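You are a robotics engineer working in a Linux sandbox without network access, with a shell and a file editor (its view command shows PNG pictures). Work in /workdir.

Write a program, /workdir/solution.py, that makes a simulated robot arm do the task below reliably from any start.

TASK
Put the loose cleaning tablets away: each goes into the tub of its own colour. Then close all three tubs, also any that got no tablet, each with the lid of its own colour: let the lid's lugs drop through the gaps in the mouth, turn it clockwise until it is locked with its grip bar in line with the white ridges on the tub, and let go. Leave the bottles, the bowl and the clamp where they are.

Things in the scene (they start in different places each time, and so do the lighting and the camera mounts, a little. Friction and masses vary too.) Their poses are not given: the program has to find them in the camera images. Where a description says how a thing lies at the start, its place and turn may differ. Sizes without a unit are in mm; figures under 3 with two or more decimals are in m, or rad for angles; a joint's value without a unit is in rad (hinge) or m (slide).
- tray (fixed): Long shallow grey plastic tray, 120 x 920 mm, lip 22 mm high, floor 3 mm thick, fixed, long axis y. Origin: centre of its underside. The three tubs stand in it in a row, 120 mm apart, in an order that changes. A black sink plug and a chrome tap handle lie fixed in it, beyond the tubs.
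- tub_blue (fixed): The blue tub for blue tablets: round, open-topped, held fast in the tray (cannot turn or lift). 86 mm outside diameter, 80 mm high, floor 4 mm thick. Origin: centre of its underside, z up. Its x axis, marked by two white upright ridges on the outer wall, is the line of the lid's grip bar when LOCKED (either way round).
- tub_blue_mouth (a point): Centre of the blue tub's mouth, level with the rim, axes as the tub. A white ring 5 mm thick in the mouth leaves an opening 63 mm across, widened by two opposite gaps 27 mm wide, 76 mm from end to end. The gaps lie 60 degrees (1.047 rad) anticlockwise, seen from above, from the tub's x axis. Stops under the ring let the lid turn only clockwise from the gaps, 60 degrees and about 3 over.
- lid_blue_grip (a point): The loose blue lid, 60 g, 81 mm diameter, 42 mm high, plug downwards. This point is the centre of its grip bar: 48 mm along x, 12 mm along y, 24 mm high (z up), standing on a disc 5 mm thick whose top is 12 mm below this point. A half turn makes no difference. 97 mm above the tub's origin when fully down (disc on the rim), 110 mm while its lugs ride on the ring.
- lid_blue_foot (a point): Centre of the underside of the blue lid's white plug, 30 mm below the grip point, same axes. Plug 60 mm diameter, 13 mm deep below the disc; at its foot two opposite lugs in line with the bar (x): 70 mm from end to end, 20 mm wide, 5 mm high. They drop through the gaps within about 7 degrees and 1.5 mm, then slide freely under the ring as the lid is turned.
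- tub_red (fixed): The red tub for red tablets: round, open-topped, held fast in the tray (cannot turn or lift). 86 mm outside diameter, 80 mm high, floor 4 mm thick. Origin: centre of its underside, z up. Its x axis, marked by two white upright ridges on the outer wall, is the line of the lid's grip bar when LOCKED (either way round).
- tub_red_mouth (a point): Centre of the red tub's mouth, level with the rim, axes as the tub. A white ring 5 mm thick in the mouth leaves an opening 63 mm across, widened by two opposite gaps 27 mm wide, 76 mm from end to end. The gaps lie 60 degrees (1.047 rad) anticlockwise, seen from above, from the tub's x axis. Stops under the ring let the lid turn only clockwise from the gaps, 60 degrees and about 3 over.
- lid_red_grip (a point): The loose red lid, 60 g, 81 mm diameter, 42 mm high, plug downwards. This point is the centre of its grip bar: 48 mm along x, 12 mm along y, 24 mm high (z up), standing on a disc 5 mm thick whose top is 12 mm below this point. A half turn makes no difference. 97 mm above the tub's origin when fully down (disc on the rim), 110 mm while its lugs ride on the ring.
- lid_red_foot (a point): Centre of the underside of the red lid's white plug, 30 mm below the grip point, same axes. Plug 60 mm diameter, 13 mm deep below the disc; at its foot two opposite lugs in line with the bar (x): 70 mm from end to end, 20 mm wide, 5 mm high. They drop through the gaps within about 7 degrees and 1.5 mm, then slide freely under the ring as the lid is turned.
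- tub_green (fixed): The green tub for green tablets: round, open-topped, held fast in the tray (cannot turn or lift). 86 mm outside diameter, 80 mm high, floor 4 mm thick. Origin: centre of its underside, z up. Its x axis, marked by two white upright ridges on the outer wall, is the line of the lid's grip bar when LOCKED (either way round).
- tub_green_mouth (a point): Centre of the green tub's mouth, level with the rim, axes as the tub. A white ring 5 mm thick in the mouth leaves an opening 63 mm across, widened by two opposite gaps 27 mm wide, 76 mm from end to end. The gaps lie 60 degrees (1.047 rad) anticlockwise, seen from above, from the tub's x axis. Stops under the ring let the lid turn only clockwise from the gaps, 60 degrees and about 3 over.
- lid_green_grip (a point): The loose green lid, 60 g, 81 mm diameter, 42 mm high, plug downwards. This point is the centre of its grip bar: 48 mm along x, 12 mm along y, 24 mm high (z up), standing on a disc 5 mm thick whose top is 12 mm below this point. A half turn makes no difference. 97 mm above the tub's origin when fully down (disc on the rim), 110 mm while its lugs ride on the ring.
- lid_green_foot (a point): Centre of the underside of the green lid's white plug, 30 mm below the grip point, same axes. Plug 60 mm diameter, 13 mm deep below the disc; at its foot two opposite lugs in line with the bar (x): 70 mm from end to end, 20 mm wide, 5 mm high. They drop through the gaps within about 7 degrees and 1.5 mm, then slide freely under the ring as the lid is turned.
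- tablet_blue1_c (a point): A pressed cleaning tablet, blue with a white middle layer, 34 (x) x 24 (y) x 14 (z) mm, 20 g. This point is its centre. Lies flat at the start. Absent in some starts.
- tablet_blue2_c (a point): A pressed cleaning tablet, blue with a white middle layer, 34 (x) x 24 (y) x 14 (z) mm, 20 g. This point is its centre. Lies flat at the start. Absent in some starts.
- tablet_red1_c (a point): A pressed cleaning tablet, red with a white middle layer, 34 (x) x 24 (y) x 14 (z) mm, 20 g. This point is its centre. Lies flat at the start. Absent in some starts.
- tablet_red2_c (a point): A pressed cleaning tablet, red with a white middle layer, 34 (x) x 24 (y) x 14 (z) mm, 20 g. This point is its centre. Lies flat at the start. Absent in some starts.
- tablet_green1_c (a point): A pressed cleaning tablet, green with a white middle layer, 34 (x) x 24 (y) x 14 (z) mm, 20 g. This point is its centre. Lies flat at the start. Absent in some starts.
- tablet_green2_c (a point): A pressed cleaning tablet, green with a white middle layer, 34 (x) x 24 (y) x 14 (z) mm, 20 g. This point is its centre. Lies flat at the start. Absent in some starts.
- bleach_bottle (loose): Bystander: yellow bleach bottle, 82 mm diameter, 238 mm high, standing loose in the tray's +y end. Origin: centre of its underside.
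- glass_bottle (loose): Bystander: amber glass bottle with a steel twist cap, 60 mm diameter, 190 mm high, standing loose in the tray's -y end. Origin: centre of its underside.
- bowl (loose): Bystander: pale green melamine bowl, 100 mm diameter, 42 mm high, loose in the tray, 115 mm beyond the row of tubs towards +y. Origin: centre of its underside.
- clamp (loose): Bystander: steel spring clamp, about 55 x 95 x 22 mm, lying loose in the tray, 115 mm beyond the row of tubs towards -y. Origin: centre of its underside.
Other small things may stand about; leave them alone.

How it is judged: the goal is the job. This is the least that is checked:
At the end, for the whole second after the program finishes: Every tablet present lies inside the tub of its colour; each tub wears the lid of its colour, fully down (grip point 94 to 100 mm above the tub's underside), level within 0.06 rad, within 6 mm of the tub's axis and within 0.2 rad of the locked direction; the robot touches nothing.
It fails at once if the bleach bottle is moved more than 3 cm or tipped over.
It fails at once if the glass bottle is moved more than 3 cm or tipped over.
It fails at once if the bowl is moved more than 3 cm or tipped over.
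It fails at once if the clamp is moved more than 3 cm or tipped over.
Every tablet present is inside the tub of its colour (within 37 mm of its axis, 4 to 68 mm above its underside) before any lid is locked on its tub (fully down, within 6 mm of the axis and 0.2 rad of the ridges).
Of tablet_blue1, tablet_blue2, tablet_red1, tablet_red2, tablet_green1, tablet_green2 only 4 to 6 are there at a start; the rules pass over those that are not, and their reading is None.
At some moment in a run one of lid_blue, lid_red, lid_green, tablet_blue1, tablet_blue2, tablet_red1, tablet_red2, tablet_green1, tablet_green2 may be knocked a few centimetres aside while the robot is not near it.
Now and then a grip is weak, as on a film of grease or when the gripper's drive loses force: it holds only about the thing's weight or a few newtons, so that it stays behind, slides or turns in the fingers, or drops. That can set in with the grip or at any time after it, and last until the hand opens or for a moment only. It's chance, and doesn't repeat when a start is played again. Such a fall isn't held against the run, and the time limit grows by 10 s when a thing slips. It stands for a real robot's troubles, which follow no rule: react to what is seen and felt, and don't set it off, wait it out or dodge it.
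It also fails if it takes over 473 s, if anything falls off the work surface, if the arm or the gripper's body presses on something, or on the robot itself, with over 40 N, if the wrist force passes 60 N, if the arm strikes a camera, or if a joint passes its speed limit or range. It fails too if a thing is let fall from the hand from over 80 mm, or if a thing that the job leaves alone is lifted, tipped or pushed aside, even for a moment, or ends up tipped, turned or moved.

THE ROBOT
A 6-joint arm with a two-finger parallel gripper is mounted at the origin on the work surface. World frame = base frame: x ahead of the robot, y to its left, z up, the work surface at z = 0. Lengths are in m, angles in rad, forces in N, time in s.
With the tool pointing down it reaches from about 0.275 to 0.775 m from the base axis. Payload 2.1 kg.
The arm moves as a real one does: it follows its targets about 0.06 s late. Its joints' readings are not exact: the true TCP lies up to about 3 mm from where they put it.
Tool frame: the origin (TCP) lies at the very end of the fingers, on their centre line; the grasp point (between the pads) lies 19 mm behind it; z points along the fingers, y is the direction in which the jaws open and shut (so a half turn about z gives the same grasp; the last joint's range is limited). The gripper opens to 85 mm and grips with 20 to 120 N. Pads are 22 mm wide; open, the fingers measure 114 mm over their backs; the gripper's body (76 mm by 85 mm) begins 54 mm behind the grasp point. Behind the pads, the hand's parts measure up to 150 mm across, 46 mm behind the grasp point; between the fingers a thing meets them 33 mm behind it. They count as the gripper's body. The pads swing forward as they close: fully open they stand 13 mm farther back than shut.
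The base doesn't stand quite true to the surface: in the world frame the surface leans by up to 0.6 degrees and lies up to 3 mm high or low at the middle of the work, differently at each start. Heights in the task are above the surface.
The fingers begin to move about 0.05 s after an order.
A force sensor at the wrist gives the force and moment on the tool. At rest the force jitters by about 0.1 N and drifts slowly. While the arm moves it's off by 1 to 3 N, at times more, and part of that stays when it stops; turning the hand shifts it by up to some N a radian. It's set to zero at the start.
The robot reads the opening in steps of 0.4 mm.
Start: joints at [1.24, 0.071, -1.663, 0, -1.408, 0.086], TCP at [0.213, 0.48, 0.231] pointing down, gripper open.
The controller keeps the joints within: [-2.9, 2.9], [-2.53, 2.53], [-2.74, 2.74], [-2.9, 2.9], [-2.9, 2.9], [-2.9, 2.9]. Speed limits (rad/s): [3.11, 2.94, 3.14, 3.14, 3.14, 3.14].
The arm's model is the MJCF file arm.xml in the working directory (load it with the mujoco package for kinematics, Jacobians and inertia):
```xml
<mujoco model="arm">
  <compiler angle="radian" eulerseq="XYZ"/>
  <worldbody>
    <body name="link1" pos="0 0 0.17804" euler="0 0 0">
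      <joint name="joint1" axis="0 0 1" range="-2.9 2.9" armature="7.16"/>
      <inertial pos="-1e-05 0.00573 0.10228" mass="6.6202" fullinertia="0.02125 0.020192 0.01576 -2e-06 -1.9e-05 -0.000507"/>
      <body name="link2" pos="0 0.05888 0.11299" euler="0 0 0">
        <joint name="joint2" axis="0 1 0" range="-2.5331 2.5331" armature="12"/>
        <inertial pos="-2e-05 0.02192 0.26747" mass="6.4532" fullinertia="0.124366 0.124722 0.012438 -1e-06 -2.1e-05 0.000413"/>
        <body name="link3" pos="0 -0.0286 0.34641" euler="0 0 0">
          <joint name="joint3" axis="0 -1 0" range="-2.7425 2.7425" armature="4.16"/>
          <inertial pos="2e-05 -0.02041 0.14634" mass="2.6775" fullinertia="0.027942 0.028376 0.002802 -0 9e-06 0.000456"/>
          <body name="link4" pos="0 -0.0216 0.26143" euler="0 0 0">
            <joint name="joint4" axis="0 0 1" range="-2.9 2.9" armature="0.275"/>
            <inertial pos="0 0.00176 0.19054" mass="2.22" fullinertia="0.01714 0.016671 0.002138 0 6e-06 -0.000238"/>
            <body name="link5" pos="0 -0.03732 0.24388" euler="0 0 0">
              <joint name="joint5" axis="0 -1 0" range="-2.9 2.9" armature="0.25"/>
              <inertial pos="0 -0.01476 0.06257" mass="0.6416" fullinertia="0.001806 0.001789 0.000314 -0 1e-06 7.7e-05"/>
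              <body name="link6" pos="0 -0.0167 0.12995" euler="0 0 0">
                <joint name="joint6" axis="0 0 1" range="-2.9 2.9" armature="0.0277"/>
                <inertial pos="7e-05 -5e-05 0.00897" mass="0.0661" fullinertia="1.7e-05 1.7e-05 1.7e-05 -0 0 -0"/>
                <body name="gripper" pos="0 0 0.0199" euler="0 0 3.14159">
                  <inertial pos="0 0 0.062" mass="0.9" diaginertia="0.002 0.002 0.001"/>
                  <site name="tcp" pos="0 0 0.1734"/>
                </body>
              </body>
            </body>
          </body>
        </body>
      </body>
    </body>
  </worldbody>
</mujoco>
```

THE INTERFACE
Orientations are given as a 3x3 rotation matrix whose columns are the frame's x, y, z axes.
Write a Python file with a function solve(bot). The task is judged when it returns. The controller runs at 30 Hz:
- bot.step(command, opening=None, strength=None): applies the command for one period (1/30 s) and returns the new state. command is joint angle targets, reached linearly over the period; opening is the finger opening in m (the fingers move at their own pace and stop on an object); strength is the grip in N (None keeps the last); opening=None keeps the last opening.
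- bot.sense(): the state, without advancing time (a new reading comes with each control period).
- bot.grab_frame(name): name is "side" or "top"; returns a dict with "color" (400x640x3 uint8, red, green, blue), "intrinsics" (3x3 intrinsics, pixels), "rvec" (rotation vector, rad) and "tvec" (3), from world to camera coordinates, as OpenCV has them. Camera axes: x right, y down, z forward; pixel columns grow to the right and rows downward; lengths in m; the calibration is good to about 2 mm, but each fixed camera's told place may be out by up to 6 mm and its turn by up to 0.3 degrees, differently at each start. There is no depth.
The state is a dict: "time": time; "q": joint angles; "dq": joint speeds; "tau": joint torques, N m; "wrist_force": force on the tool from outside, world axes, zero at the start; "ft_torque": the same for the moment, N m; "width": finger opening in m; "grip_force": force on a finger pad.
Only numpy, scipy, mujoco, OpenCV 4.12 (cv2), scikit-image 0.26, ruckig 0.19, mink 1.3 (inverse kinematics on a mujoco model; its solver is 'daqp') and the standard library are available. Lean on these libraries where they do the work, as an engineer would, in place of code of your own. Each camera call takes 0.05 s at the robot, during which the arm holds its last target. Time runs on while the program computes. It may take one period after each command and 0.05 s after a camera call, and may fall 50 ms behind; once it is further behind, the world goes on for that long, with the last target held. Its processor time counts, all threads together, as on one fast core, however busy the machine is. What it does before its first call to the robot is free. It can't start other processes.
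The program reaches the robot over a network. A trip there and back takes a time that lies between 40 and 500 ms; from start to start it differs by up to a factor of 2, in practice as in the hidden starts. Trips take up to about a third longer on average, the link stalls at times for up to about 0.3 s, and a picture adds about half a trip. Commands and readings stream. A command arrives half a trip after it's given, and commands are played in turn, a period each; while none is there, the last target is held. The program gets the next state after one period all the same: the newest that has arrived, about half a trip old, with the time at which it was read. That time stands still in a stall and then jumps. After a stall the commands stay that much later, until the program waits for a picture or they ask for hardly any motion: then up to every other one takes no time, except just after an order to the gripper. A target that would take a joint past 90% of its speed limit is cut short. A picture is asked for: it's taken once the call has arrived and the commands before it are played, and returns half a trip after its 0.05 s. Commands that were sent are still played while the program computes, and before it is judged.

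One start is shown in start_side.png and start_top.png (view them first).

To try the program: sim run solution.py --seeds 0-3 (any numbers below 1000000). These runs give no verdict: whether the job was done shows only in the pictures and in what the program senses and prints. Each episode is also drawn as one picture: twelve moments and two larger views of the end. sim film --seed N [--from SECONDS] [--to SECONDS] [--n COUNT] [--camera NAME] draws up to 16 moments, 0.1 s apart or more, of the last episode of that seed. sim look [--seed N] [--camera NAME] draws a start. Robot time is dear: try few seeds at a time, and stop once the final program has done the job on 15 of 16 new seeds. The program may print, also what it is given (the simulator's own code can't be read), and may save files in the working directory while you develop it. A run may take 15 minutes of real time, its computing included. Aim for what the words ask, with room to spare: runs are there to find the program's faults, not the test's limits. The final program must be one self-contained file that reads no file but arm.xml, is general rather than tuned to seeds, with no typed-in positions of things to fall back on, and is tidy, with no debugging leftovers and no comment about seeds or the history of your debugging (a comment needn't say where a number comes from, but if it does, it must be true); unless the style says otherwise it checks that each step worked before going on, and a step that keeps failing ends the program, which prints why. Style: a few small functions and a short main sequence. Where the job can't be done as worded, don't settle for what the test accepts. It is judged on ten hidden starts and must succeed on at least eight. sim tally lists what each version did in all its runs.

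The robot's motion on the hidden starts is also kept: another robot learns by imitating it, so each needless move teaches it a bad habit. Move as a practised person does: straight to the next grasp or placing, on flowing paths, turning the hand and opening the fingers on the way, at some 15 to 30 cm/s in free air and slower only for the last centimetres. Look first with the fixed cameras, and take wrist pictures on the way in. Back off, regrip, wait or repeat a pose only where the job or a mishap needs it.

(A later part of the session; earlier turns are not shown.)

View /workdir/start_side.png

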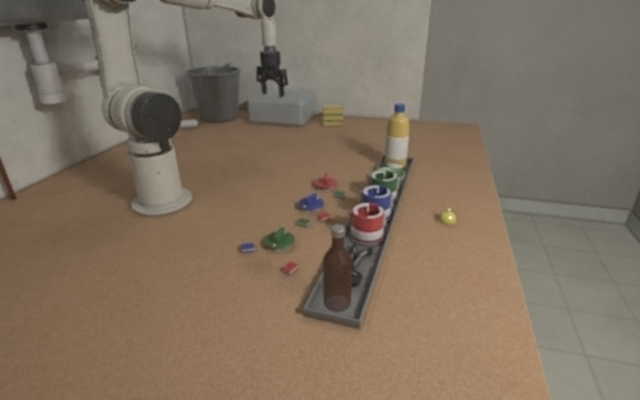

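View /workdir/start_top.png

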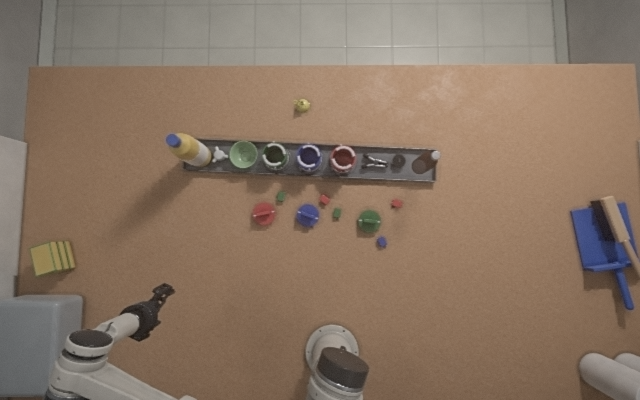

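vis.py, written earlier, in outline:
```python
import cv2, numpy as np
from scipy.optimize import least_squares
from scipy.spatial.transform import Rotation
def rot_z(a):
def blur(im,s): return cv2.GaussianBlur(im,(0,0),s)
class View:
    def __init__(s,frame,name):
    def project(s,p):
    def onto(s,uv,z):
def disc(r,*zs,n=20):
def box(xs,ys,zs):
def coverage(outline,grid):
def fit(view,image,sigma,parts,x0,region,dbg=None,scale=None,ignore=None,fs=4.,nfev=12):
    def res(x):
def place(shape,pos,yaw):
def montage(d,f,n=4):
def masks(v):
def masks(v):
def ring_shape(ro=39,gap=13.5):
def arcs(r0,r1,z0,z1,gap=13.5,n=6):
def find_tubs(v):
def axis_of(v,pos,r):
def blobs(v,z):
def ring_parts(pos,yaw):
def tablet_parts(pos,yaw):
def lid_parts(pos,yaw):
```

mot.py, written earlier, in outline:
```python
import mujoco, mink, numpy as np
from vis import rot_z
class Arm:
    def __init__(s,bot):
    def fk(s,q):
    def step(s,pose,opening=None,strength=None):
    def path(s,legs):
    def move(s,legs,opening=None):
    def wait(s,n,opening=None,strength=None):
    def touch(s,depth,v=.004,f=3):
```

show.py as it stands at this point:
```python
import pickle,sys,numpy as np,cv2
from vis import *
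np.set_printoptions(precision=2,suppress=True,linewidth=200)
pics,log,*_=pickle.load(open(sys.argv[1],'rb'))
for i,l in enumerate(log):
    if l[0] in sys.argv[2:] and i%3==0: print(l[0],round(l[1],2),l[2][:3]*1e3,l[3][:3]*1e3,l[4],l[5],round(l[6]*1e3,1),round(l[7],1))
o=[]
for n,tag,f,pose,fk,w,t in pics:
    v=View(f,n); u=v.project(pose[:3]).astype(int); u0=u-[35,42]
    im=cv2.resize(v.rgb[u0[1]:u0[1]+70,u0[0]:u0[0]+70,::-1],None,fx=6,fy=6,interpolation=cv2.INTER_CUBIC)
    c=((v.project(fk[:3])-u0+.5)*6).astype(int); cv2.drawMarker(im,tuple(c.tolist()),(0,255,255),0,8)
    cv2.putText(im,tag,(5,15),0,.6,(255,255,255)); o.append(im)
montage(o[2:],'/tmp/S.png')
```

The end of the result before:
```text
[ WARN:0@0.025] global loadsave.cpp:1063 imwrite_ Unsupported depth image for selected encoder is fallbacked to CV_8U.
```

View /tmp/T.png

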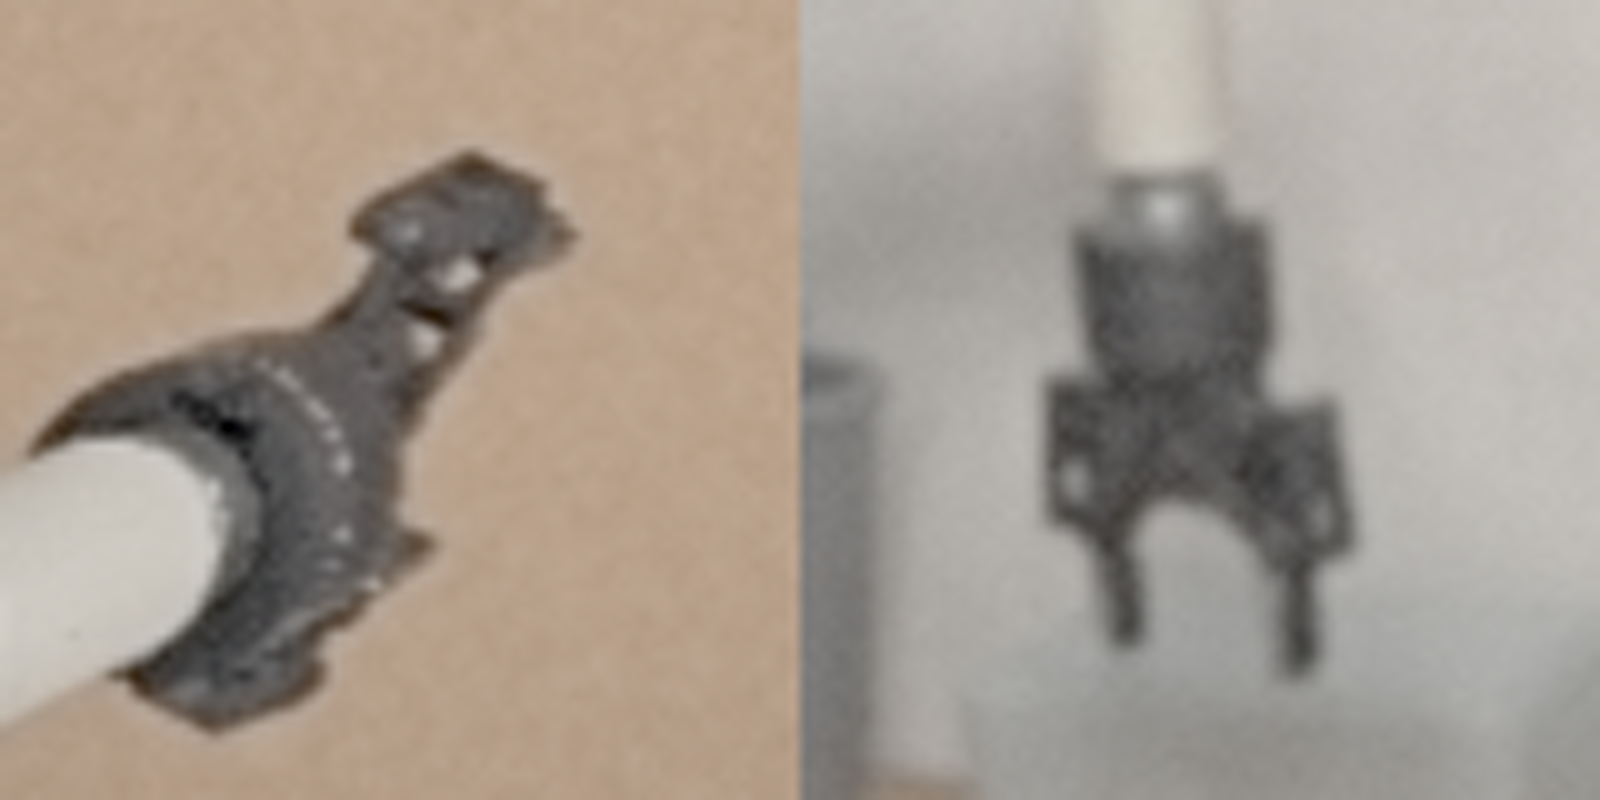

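```bash
cd /workdir; cat > exp2.py <<'E'
import sys; sys.path.insert(0,'/workdir')
from vis import *; from mot import *
import pickle,os
def solve(bot):
    arm=Arm(bot); pics=[]
    def pic(n,tag):
        f=bot.grab_frame(n); st=bot.sense(); pics.append((n,tag,f,arm.pose.copy(),arm.fk(st['q']),st['width'],st['time'],st['q'])); return View(f,n)
    tubs,lids,tabs=survey(pic('top','start')); pic('side','start')
    U=sorted(tubs.values(),key=lambda u:-u[1])
    P=[(.42,.38,.07,.3,.024),(.45,.2,.07,1.2,.045),(.38,0,.07,2.,.012),(.45,-.2,.07,2.8,.024),(.42,-.38,.07,.9,.012),(*U[2][:2],.11,1.7,.03),(*U[1][:2],.11,2.5,.012),(*U[0][:2],.11,.5,.03)]
    for x,y,z,a,w in P:
        p=np.r_[x,y,z,arm.yaw_for((x,y),a)]
        legs=[(p+[0,0,.04,0],.3),(p,.15)]
        if z>.1 and arm.pose[2]<.1: legs=[(np.r_[.45,y,.15,arm.pose[3]],.3)]+legs
        arm.move(legs,w); arm.wait(8); pic('side','p')
        if abs(y)>.3: pic('top','p')
    pickle.dump((pics,arm.log,tubs,lids,tabs),open('data/hand%d.pkl'%len([f for f in os.listdir('data') if f.startswith('hand')]),'wb'))
E
sim run exp2.py --seeds 2-2; sim run exp2.py --seeds 6-6; sed -i 's/for n,tag,f,pose,fk,w,t in/for n,tag,f,pose,fk,w,t,*_ in/; s/u0=u-\[35,42\]/u0=u-([35,52] if n=="side" else [35,35])/' show.py; python show.py data/hand0.pkl
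```

View /tmp/S.png

```text
seed 2: ran (25.14 s, 0.27 s of it while the program computed)
  peaks (forces smoothed over 0.04 s; joint_speed as a share of its limit): {'wrist_N': 3.74, 'joint_speed': 0.63}
seed 2 drawn, picture: /workdir/pics/film_14_2.png
1 run
seed 6: ran (26.29 s, 0.23 s of it while the program computed)
  peaks (forces smoothed over 0.04 s; joint_speed as a share of its limit): {'wrist_N': 3.06, 'joint_speed': 0.63}
seed 6 drawn, picture: /workdir/pics/film_15_6.png
1 run
```

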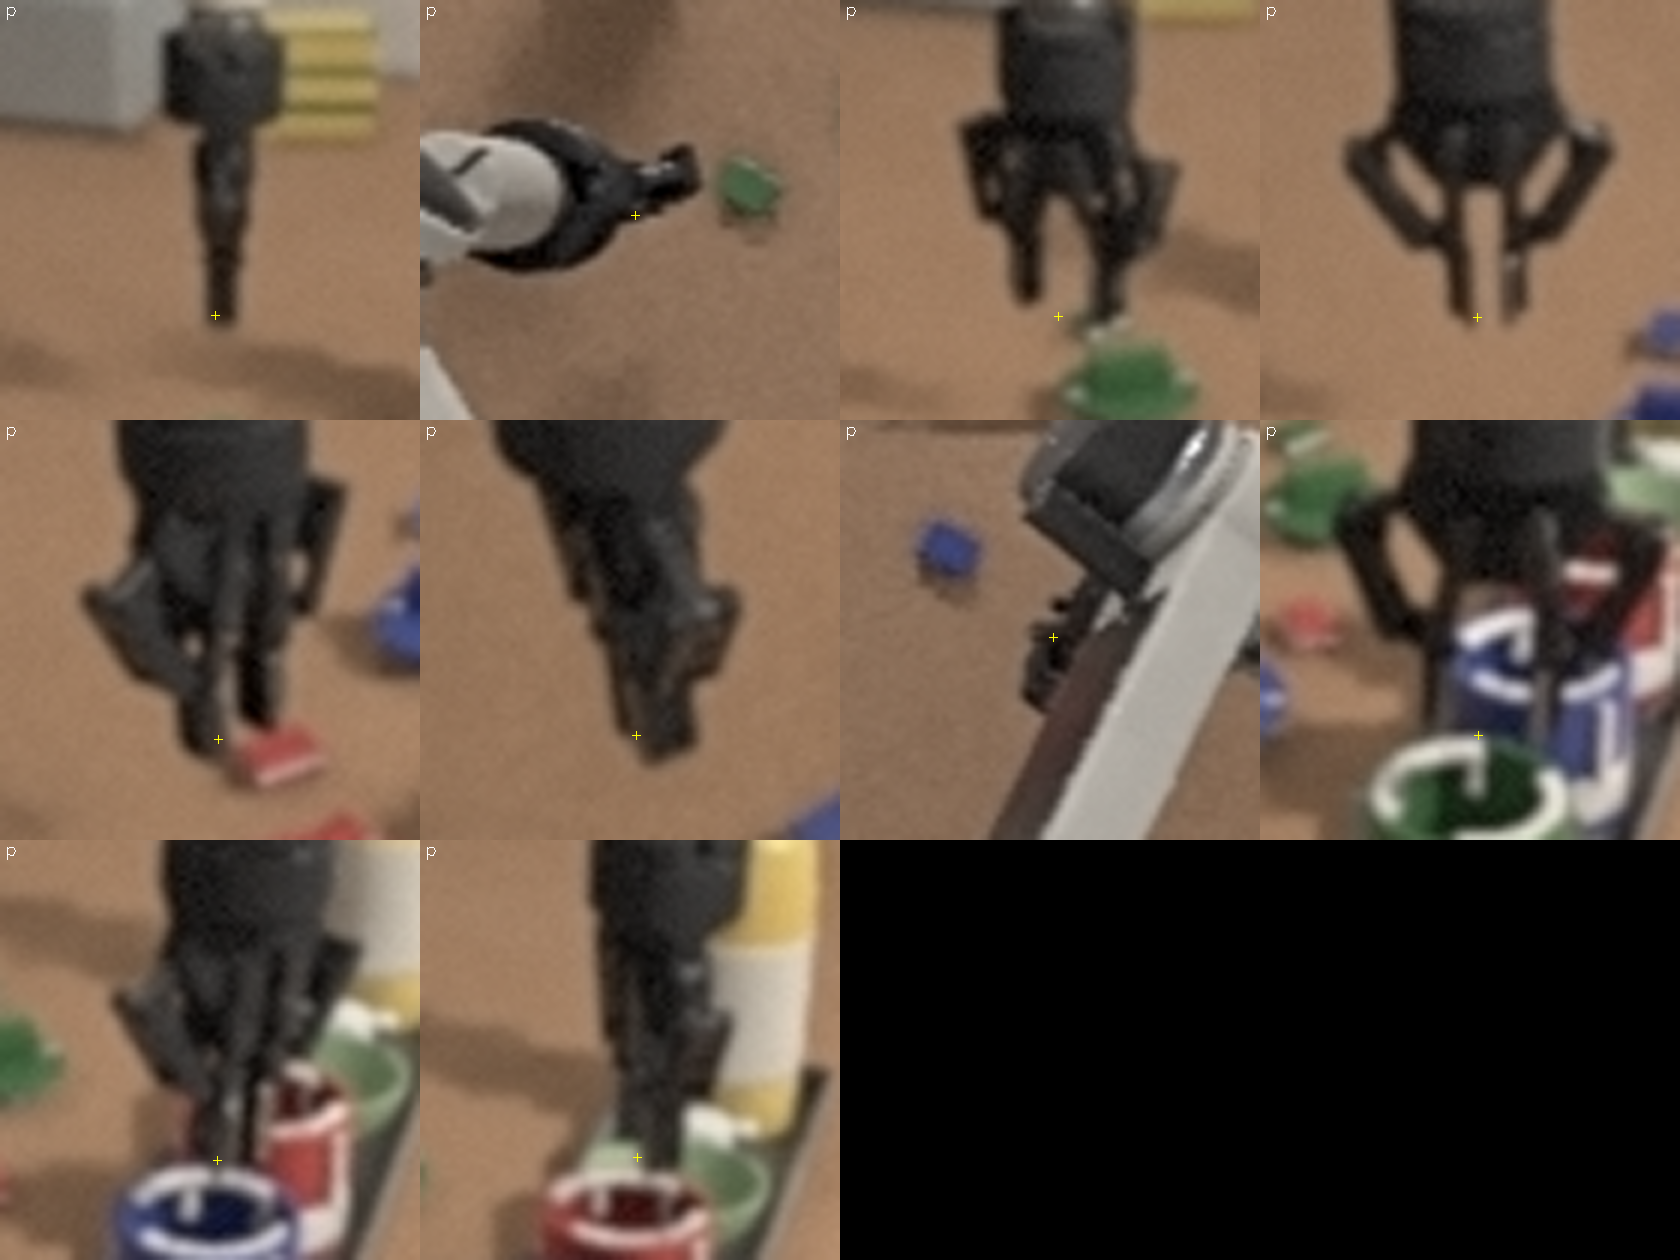

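```bash
cd /workdir; cat > hand.py <<'E'
from vis import *
H0=dict(rs=5,ws=19.5,rd=6,wd=10,rc=6,wc=11,rf=6,wf=11,tip=6.5,root=8,rb=37.5,hb=122,by=38,bx=16,bh=90,by2=18,cy=18,cz=6.5,ey=31.5,ez=6.1,rw=30,top=163,bh2=110)
def link(a,b,r,w):
    t=np.arange(8)*np.pi/4
    return np.array([[x,p[0]+r*np.cos(k),p[1]+r*np.sin(k)] for x in(-w,w) for p in(a,b) for k in t])*MM
def hand_shape(width,H=H0):
    g=type('o',(),H); half=width/MM/2
    A=np.array([13.2,101.7]); B=np.array([7.45+half,101.7-np.sqrt(57.5**2-(half-5.75)**2)])
    th=np.arctan2(37,44)-np.arcsin((half-5.75)/57.5)
    C=B+[g.cy,g.cz]; D=np.array([30.6,107.7]); E=D+rot_z(-th)[:2,:2]@[g.ey,g.ez]
    f=[link(A,B,g.rs,g.ws),link(D,E,g.rd,g.wd),link(E,C,g.rc,g.wc),link(B,C,g.rf,g.wf),
       np.r_[box((-11,11),(half,half+g.tip),(B[1]-44.5,)),box((-11,11),(half,half+g.root),(B[1],))]]
    return [(1,p*[1,s,1]) for p in f for s in(1,-1)]+[(1,np.r_[box((-g.bx,g.bx),(-g.by2,g.by2),(g.bh,)),box((-g.bx,g.bx),(-g.by,g.by),(g.bh2,125))]),(1,disc(g.rb,g.hb,g.top)),(2,disc(g.rw,g.top+10,260))]
E
cat > t5.py <<'E'
from hand import *
import pickle,glob
from mot import Arm
class B:
    def sense(s): return {'q':np.array([1.2395,.07095,-1.6635,0,-1.4077,.0865])}
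p0=Arm(B()).pose
S=[]
for i in range(0,12,3):
    d=pickle.load(open(f'data/start{i}.pkl','rb'))['f']
    for n,f in d[:2]: S.append((View(f,n),p0,.0855,None))
for fn in ('hand0','hand1','exp1'):
    pics=pickle.load(open(f'data/{fn}.pkl','rb'))[0]; ref=View(pics[1][2],'side').luma
    for n,tag,f,pose,fk,w,*_ in pics[2:]:
        if n=='side' and tag in('p','hover') and pose[0]<.55: S.append((View(f,n),fk,w,ref))
class Ob:
    def __init__(s,v,pose,w,ref):
        s.v,s.pose,s.w=v,pose,w
        pts=np.vstack([p for k,p in place(hand_shape(w)[:-2],pose[:3],pose[3])]); uv=v.project(pts)
        lo=np.floor(uv.min(0)-10).astype(int); hi=np.ceil(uv.max(0)+11).astype(int); lo=np.maximum(lo,0)
        s.sh=(hi-lo)[::-1]; s.grid=np.mgrid[lo[1]:hi[1],lo[0]:hi[0]][::-1].reshape(2,-1).astype(float)
        s.use=cv2.dilate(coverage(uv,s.grid).reshape(s.sh),np.ones((11,11))).ravel()>.5
        sl=np.s_[lo[1]:hi[1],lo[0]:hi[0]]
        s.data=v.luma[sl].ravel()
        s.bg=cv2.morphologyEx(blur(v.luma,1),cv2.MORPH_CLOSE,np.ones((41,41)))[sl].ravel() if ref is None else ref[sl].ravel()
    def res(s,d,H):
        L=np.zeros((3,len(s.data)));L[0]=1
        for k,p in place(hand_shape(s.w,H),s.pose[:3],s.pose[3]):
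            c=coverage(s.v.project(p)+d,s.grid); L*=1-c; L[k]+=c
        A=blur(np.ascontiguousarray(L.T).reshape(*s.sh,3),H['b'+s.v.name]).reshape(-1,3); A[:,0]*=s.bg/100
        a=A[s.use]; col=np.linalg.solve(a.T@a+1e-3*np.eye(3),a.T@s.data[s.use]); s.m=A@col
        return (s.m-s.data)[s.use]
O=[Ob(*s) for s in S]; H=dict(H0,btop=.6,bside=.8); D=np.zeros((len(O),2))
keys=[k for k in H if k not in('top',)]
for it in range(3):
    for i,o in enumerate(O): D[i]=least_squares(lambda d:o.res(d-10,H),D[i]+10,diff_step=.005,loss='soft_l1',f_scale=8).x-10
    def r(x):
        h=dict(H,**dict(zip(keys,x[:len(keys)]))); return np.concatenate([o.res(d+(x[-2:]-10)*[0,o.v.name=='side'],h) for o,d in zip(O,D)]+[(x[:len(keys)-2]-[H0[k] for k in keys[:-2]])*3,x[-2:-1]-10])
    x=least_squares(r,[H[k] for k in keys]+[10,10],diff_step=.004,loss='soft_l1',f_scale=8,max_nfev=8); H.update(zip(keys,x.x)); print(x.cost,x.x[-1]-10,{k:round(float(v),2) for k,v in H.items()})
dbg=[]
for i,o in enumerate(O):
    D[i]=least_squares(lambda d:o.res(d-10,H),D[i]+10,diff_step=.005,loss='soft_l1',f_scale=8).x-10
    e=o.res(D[i],H); print(o.v.name,D[i].round(2),e.std().round(1))
    dbg.append(np.hstack([cv2.resize(np.clip(a.reshape(o.sh),0,255).astype(np.uint8),(200,200),interpolation=cv2.INTER_NEAREST) for a in (o.data*1.4,o.m*1.4,np.where(o.use,128+3*(o.data-o.m),128))]))
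montage(dbg,'/tmp/S.png',3)
E
time OMP_NUM_THREADS=1 python t5.py
```

View /tmp/S.png

```text
1839007.7924625683 -0.49629005669607196 {'rs': 5.1, 'ws': 14.68, 'rd': 7.0, 'wd': -0.66, 'rc': 4.56, 'wc': 12.78, 'rf': 5.14, 'wf': 8.79, 'tip': 6.74, 'root': 7.65, 'rb': 35.41, 'hb': 123.05, 'by': 31.58, 'bx': 11.71, 'bh': 72.09, 'by2': 12.81, 'cy': 17.35, 'cz': 3.67, 'ey': 31.58, 'ez': -1.11, 'rw': 19.26, 'top': 163.0, 'bh2': 94.84, 'btop': 0.84, 'bside': 1.04}
1735459.9710307454 -0.03900623629536959 {'rs': 4.39, 'ws': 14.99, 'rd': 5.4, 'wd': -1.26, 'rc': 5.03, 'wc': 12.24, 'rf': 4.76, 'wf': 8.62, 'tip': 6.45, 'root': 7.61, 'rb': 35.56, 'hb': 125.37, 'by': 33.78, 'bx': 10.63, 'bh': 71.68, 'by2': 15.82, 'cy': 17.32, 'cz': 3.58, 'ey': 31.89, 'ez': -0.88, 'rw': 18.7, 'top': 163.0, 'bh2': 94.94, 'btop': 0.81, 'bside': 1.01}
1721459.0982854269 0.02006104417132981 {'rs': 4.29, 'ws': 14.94, 'rd': 5.1, 'wd': -1.57, 'rc': 5.14, 'wc': 12.07, 'rf': 4.64, 'wf': 8.26, 'tip': 6.32, 'root': 7.51, 'rb': 35.61, 'hb': 126.31, 'by': 34.44, 'bx': 10.34, 'bh': 71.7, 'by2': 16.49, 'cy': 17.3, 'cz': 3.5, 'ey': 31.96, 'ez': -0.72, 'rw': 18.47, 'top': 163.0, 'bh2': 95.45, 'btop': 0.81, 'bside': 1.01}
top [-2.32 -1.69] 19.8
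side [-0.2  -1.54] 12.4
top [-0.4   0.25] 19.6
side [1.15 1.65] 12.1
top [-0.02  1.93] 18.1
side [0.77 0.13] 14.2
top [-2.14 -2.66] 15.4
side [-1.75 -1.3 ] 7.9
side [ 0.86 -0.57] 10.2
side [ 1.07 -0.57] 10.5
side [1.54 0.24] 12.7
side [ 2.  -0.2] 13.4
side [3.49 0.02] 11.5
side [ 0.95 -0.84] 11.3
side [ 1.11 -0.61] 13.0
side [ 1.46 -0.31] 12.2
side [ 1.42 -1.25] 12.5
side [ 2.45 -1.51] 10.5
side [0.73 1.22] 8.1

real	0m24.111s
user	0m23.914s
sys	0m0.128s
```

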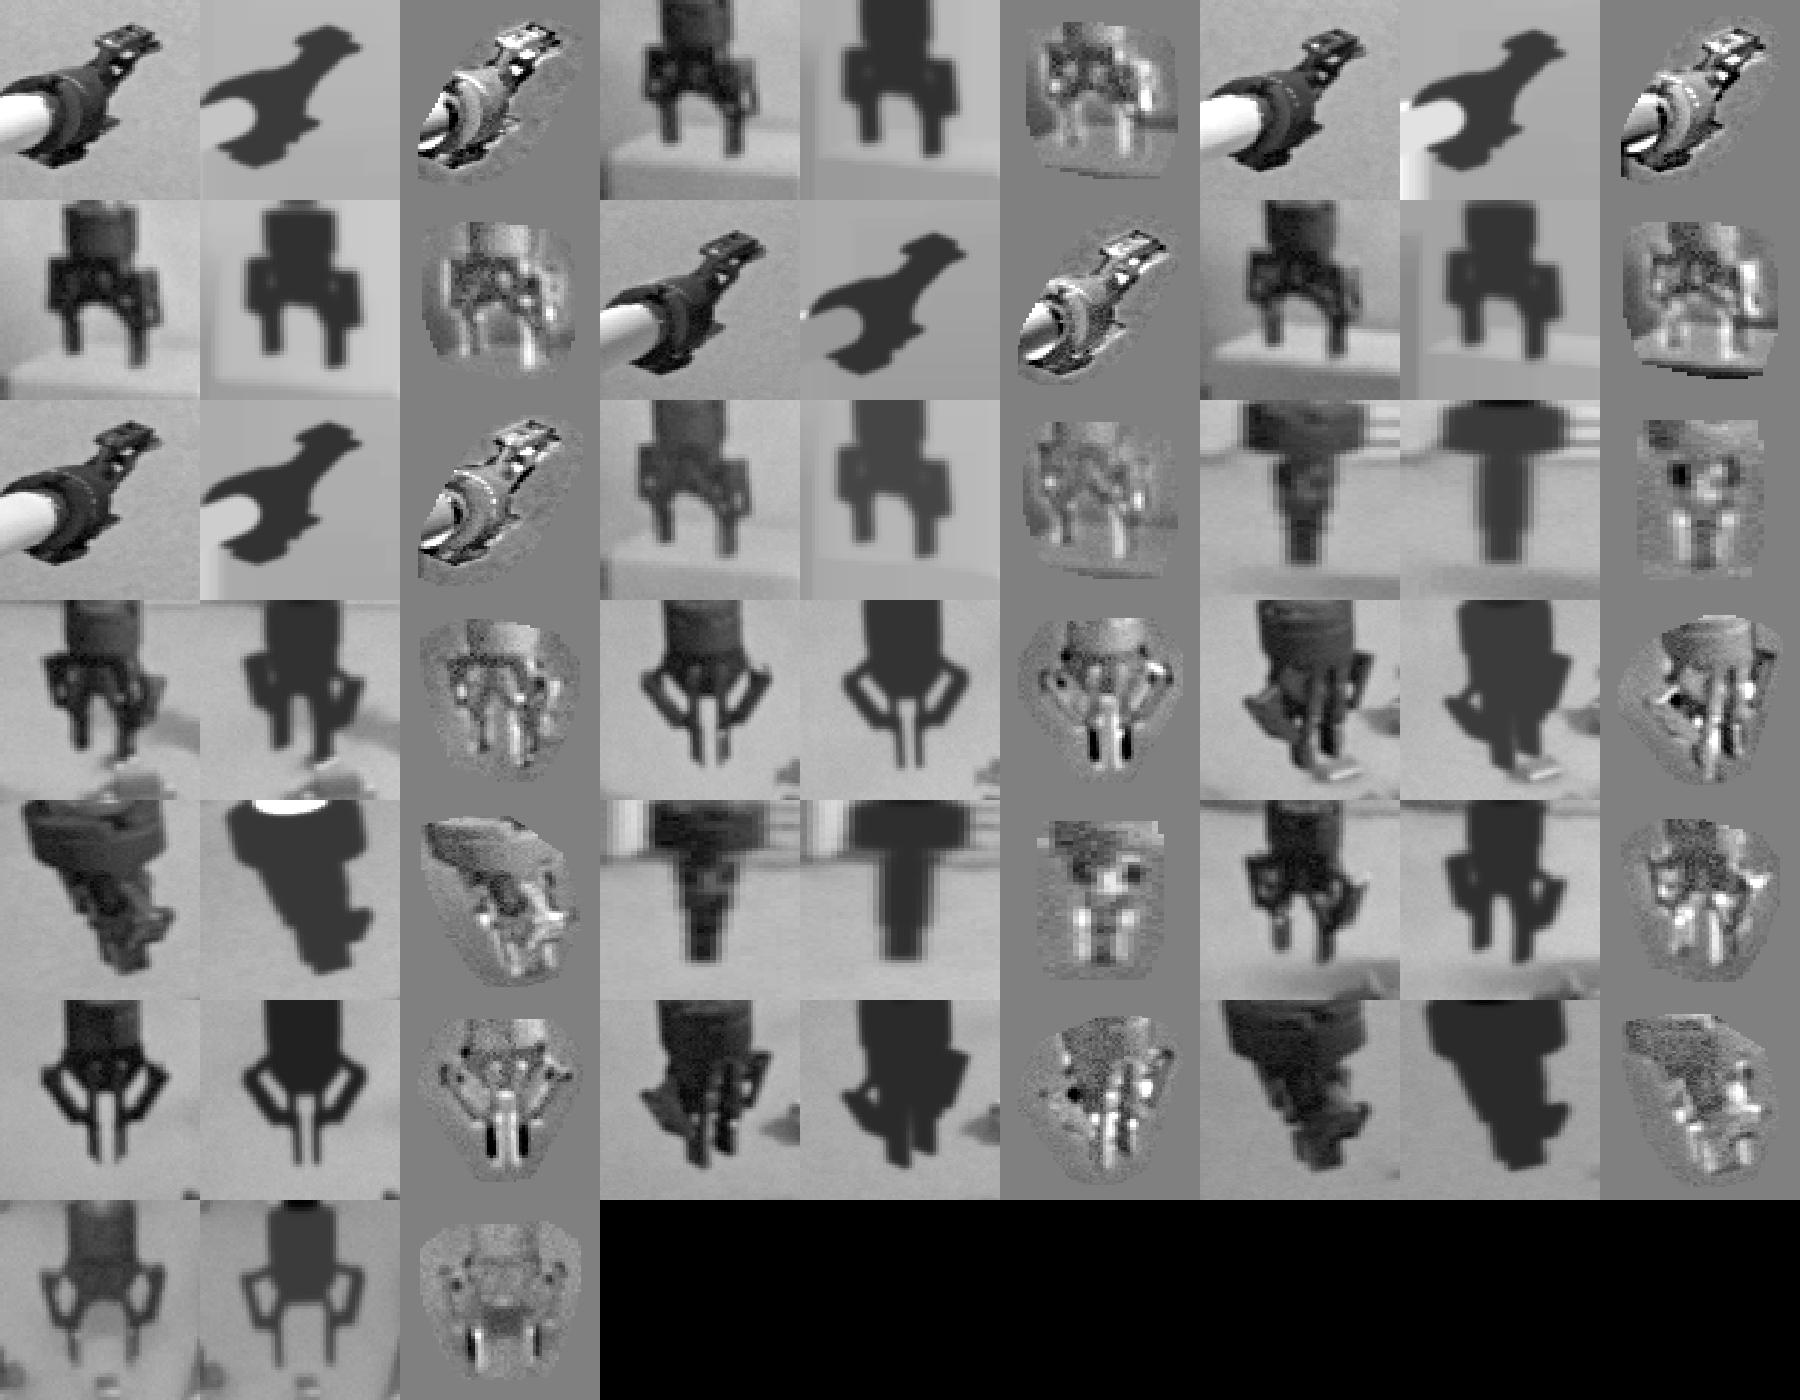

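```bash
cd /workdir; sed -i 's/top=163,/top=163,pin=1,pw=11,/; s/box((-11,11),(half,half+g.tip)/box((-g.pw,g.pw),(half+g.pin,half+g.tip)/; s/box((-11,11),(half,half+g.root)/box((-g.pw,g.pw),(half+g.pin,half+g.root)/; s/bh=90/bh=72/; s/bh2=110/bh2=95/; s/ez=6.1/ez=2/;s/rw=30/rw=22/' hand.py
sed -i 's/^class Ob:/import sys\nG=float(sys.argv[1]); lin=lambda a:140*(a\/140)**G\nclass Ob:/; s/s.data=v.luma\[sl\].ravel()/s.data=lin(v.luma[sl].ravel())/; s/A\[:,0\]\*=s.bg\/100/A[:,0]*=lin(s.bg)\/100/; s/,0,255).astype(np.uint8),(200/,0,255).astype(np.uint8),(200/; s#/tmp/S.png.,3#/tmp/S%s.png'"'"'%sys.argv[1],3#' t5.py
sed -i 's/\[H\[k\] for k in keys\]+\[10,10\],diff_step=.004/[H[k] for k in keys]+[10,10],diff_step=.01/' t5.py
(OMP_NUM_THREADS=1 python t5.py 2.2 > /tmp/a & OMP_NUM_THREADS=1 python t5.py 1.5 >/tmp/b; wait); cat /tmp/a /tmp/b
```

View /tmp/S2.2.png

```text
1608495.2128353596 -0.2023591431632159 {'rs': 4.97, 'ws': 16.22, 'rd': 6.99, 'wd': 1.66, 'rc': 5.87, 'wc': 12.26, 'rf': 3.9, 'wf': 12.35, 'tip': 8.34, 'root': 13.35, 'rb': 36.44, 'hb': 124.98, 'by': 37.61, 'bx': 7.17, 'bh': 70.54, 'by2': 18.52, 'cy': 17.95, 'cz': 4.84, 'ey': 31.41, 'ez': -0.29, 'rw': 18.22, 'top': 163.0, 'pin': 0.21, 'pw': 9.46, 'bh2': 99.7, 'btop': 0.85, 'bside': 0.9}
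1491860.9414841796 -0.013017397274284193 {'rs': 4.98, 'ws': 15.31, 'rd': 6.06, 'wd': 2.37, 'rc': 6.0, 'wc': 12.33, 'rf': 5.8, 'wf': 7.61, 'tip': 8.47, 'root': 13.45, 'rb': 36.5, 'hb': 126.86, 'by': 34.59, 'bx': 11.33, 'bh': 71.5, 'by2': 17.03, 'cy': 17.63, 'cz': 4.54, 'ey': 31.66, 'ez': 0.03, 'rw': 16.86, 'top': 163.0, 'pin': 0.16, 'pw': 9.34, 'bh2': 95.28, 'btop': 0.69, 'bside': 0.89}
1477505.0267454435 0.053891197544190916 {'rs': 4.9, 'ws': 15.08, 'rd': 5.83, 'wd': 2.87, 'rc': 6.08, 'wc': 12.22, 'rf': 5.56, 'wf': 8.1, 'tip': 8.25, 'root': 13.69, 'rb': 36.45, 'hb': 127.28, 'by': 34.85, 'bx': 11.27, 'bh': 71.78, 'by2': 17.29, 'cy': 17.65, 'cz': 4.68, 'ey': 31.67, 'ez': 0.29, 'rw': 16.59, 'top': 163.0, 'pin': 0.13, 'pw': 9.29, 'bh2': 95.25, 'btop': 0.66, 'bside': 0.89}
top [-2.08 -1.8 ] 23.6
side [-0.14 -1.23] 10.7
top [-0.16  0.09] 25.1
side [1.23 1.88] 10.2
top [0.16 1.79] 22.0
side [0.85 0.43] 15.7
top [-1.92 -2.76] 16.3
side [-1.72 -1.02] 8.9
side [ 0.83 -0.13] 10.0
side [ 1.17 -0.27] 8.6
side [1.64 0.34] 12.0
side [2.22 0.11] 11.0
side [3.42 0.35] 8.9
side [ 0.98 -0.33] 10.3
side [ 1.14 -0.32] 10.8
side [ 1.53 -0.11] 9.9
side [ 1.6  -0.87] 9.5
side [ 2.35 -1.14] 6.7
side [0.68 1.4 ] 10.1
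1687006.066762623 -0.30311354123251455 {'rs': 4.61, 'ws': 15.76, 'rd': 5.47, 'wd': 2.05, 'rc': 5.33, 'wc': 12.23, 'rf': 4.54, 'wf': 10.24, 'tip': 8.26, 'root': 12.08, 'rb': 35.97, 'hb': 124.1, 'by': 36.75, 'bx': 7.21, 'bh': 70.26, 'by2': 16.06, 'cy': 17.64, 'cz': 3.69, 'ey': 31.68, 'ez': -0.69, 'rw': 18.84, 'top': 163.0, 'pin': 0.91, 'pw': 9.22, 'bh2': 96.13, 'btop': 0.86, 'bside': 0.97}
1575786.222918852 0.0928805857120647 {'rs': 4.56, 'ws': 15.08, 'rd': 5.37, 'wd': 2.23, 'rc': 5.55, 'wc': 12.08, 'rf': 4.89, 'wf': 8.78, 'tip': 8.18, 'root': 12.43, 'rb': 36.02, 'hb': 126.6, 'by': 34.45, 'bx': 10.92, 'bh': 71.72, 'by2': 16.63, 'cy': 17.63, 'cz': 4.04, 'ey': 31.78, 'ez': -0.39, 'rw': 17.88, 'top': 163.0, 'pin': 0.78, 'pw': 8.96, 'bh2': 95.22, 'btop': 0.74, 'bside': 0.96}
1563625.218670441 0.07063306037279737 {'rs': 4.46, 'ws': 14.95, 'rd': 5.21, 'wd': 2.69, 'rc': 5.64, 'wc': 11.96, 'rf': 5.0, 'wf': 8.17, 'tip': 7.9, 'root': 12.82, 'rb': 36.0, 'hb': 127.21, 'by': 34.58, 'bx': 10.99, 'bh': 71.95, 'by2': 16.97, 'cy': 17.62, 'cz': 4.31, 'ey': 31.78, 'ez': -0.15, 'rw': 17.56, 'top': 163.0, 'pin': 0.75, 'pw': 8.9, 'bh2': 95.42, 'btop': 0.73, 'bside': 0.95}
top [-2.1  -1.74] 21.2
side [-0.15 -1.35] 11.0
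top [-0.23  0.25] 21.8
side [1.24 1.81] 10.6
top [0.15 1.84] 19.5
side [0.82 0.3 ] 14.4
top [-1.97 -2.67] 15.8
side [-1.71 -1.13] 8.3
side [ 0.84 -0.28] 10.0
side [ 1.14 -0.39] 9.3
side [1.62 0.29] 11.6
side [ 2.13 -0.06] 12.3
side [3.37 0.3 ] 10.3
side [ 0.95 -0.43] 10.5
side [ 1.12 -0.47] 11.5
side [ 1.5  -0.22] 9.7
side [ 1.54 -1.01] 11.0
side [ 2.33 -1.25] 8.4
side [0.71 1.31] 9.0
```

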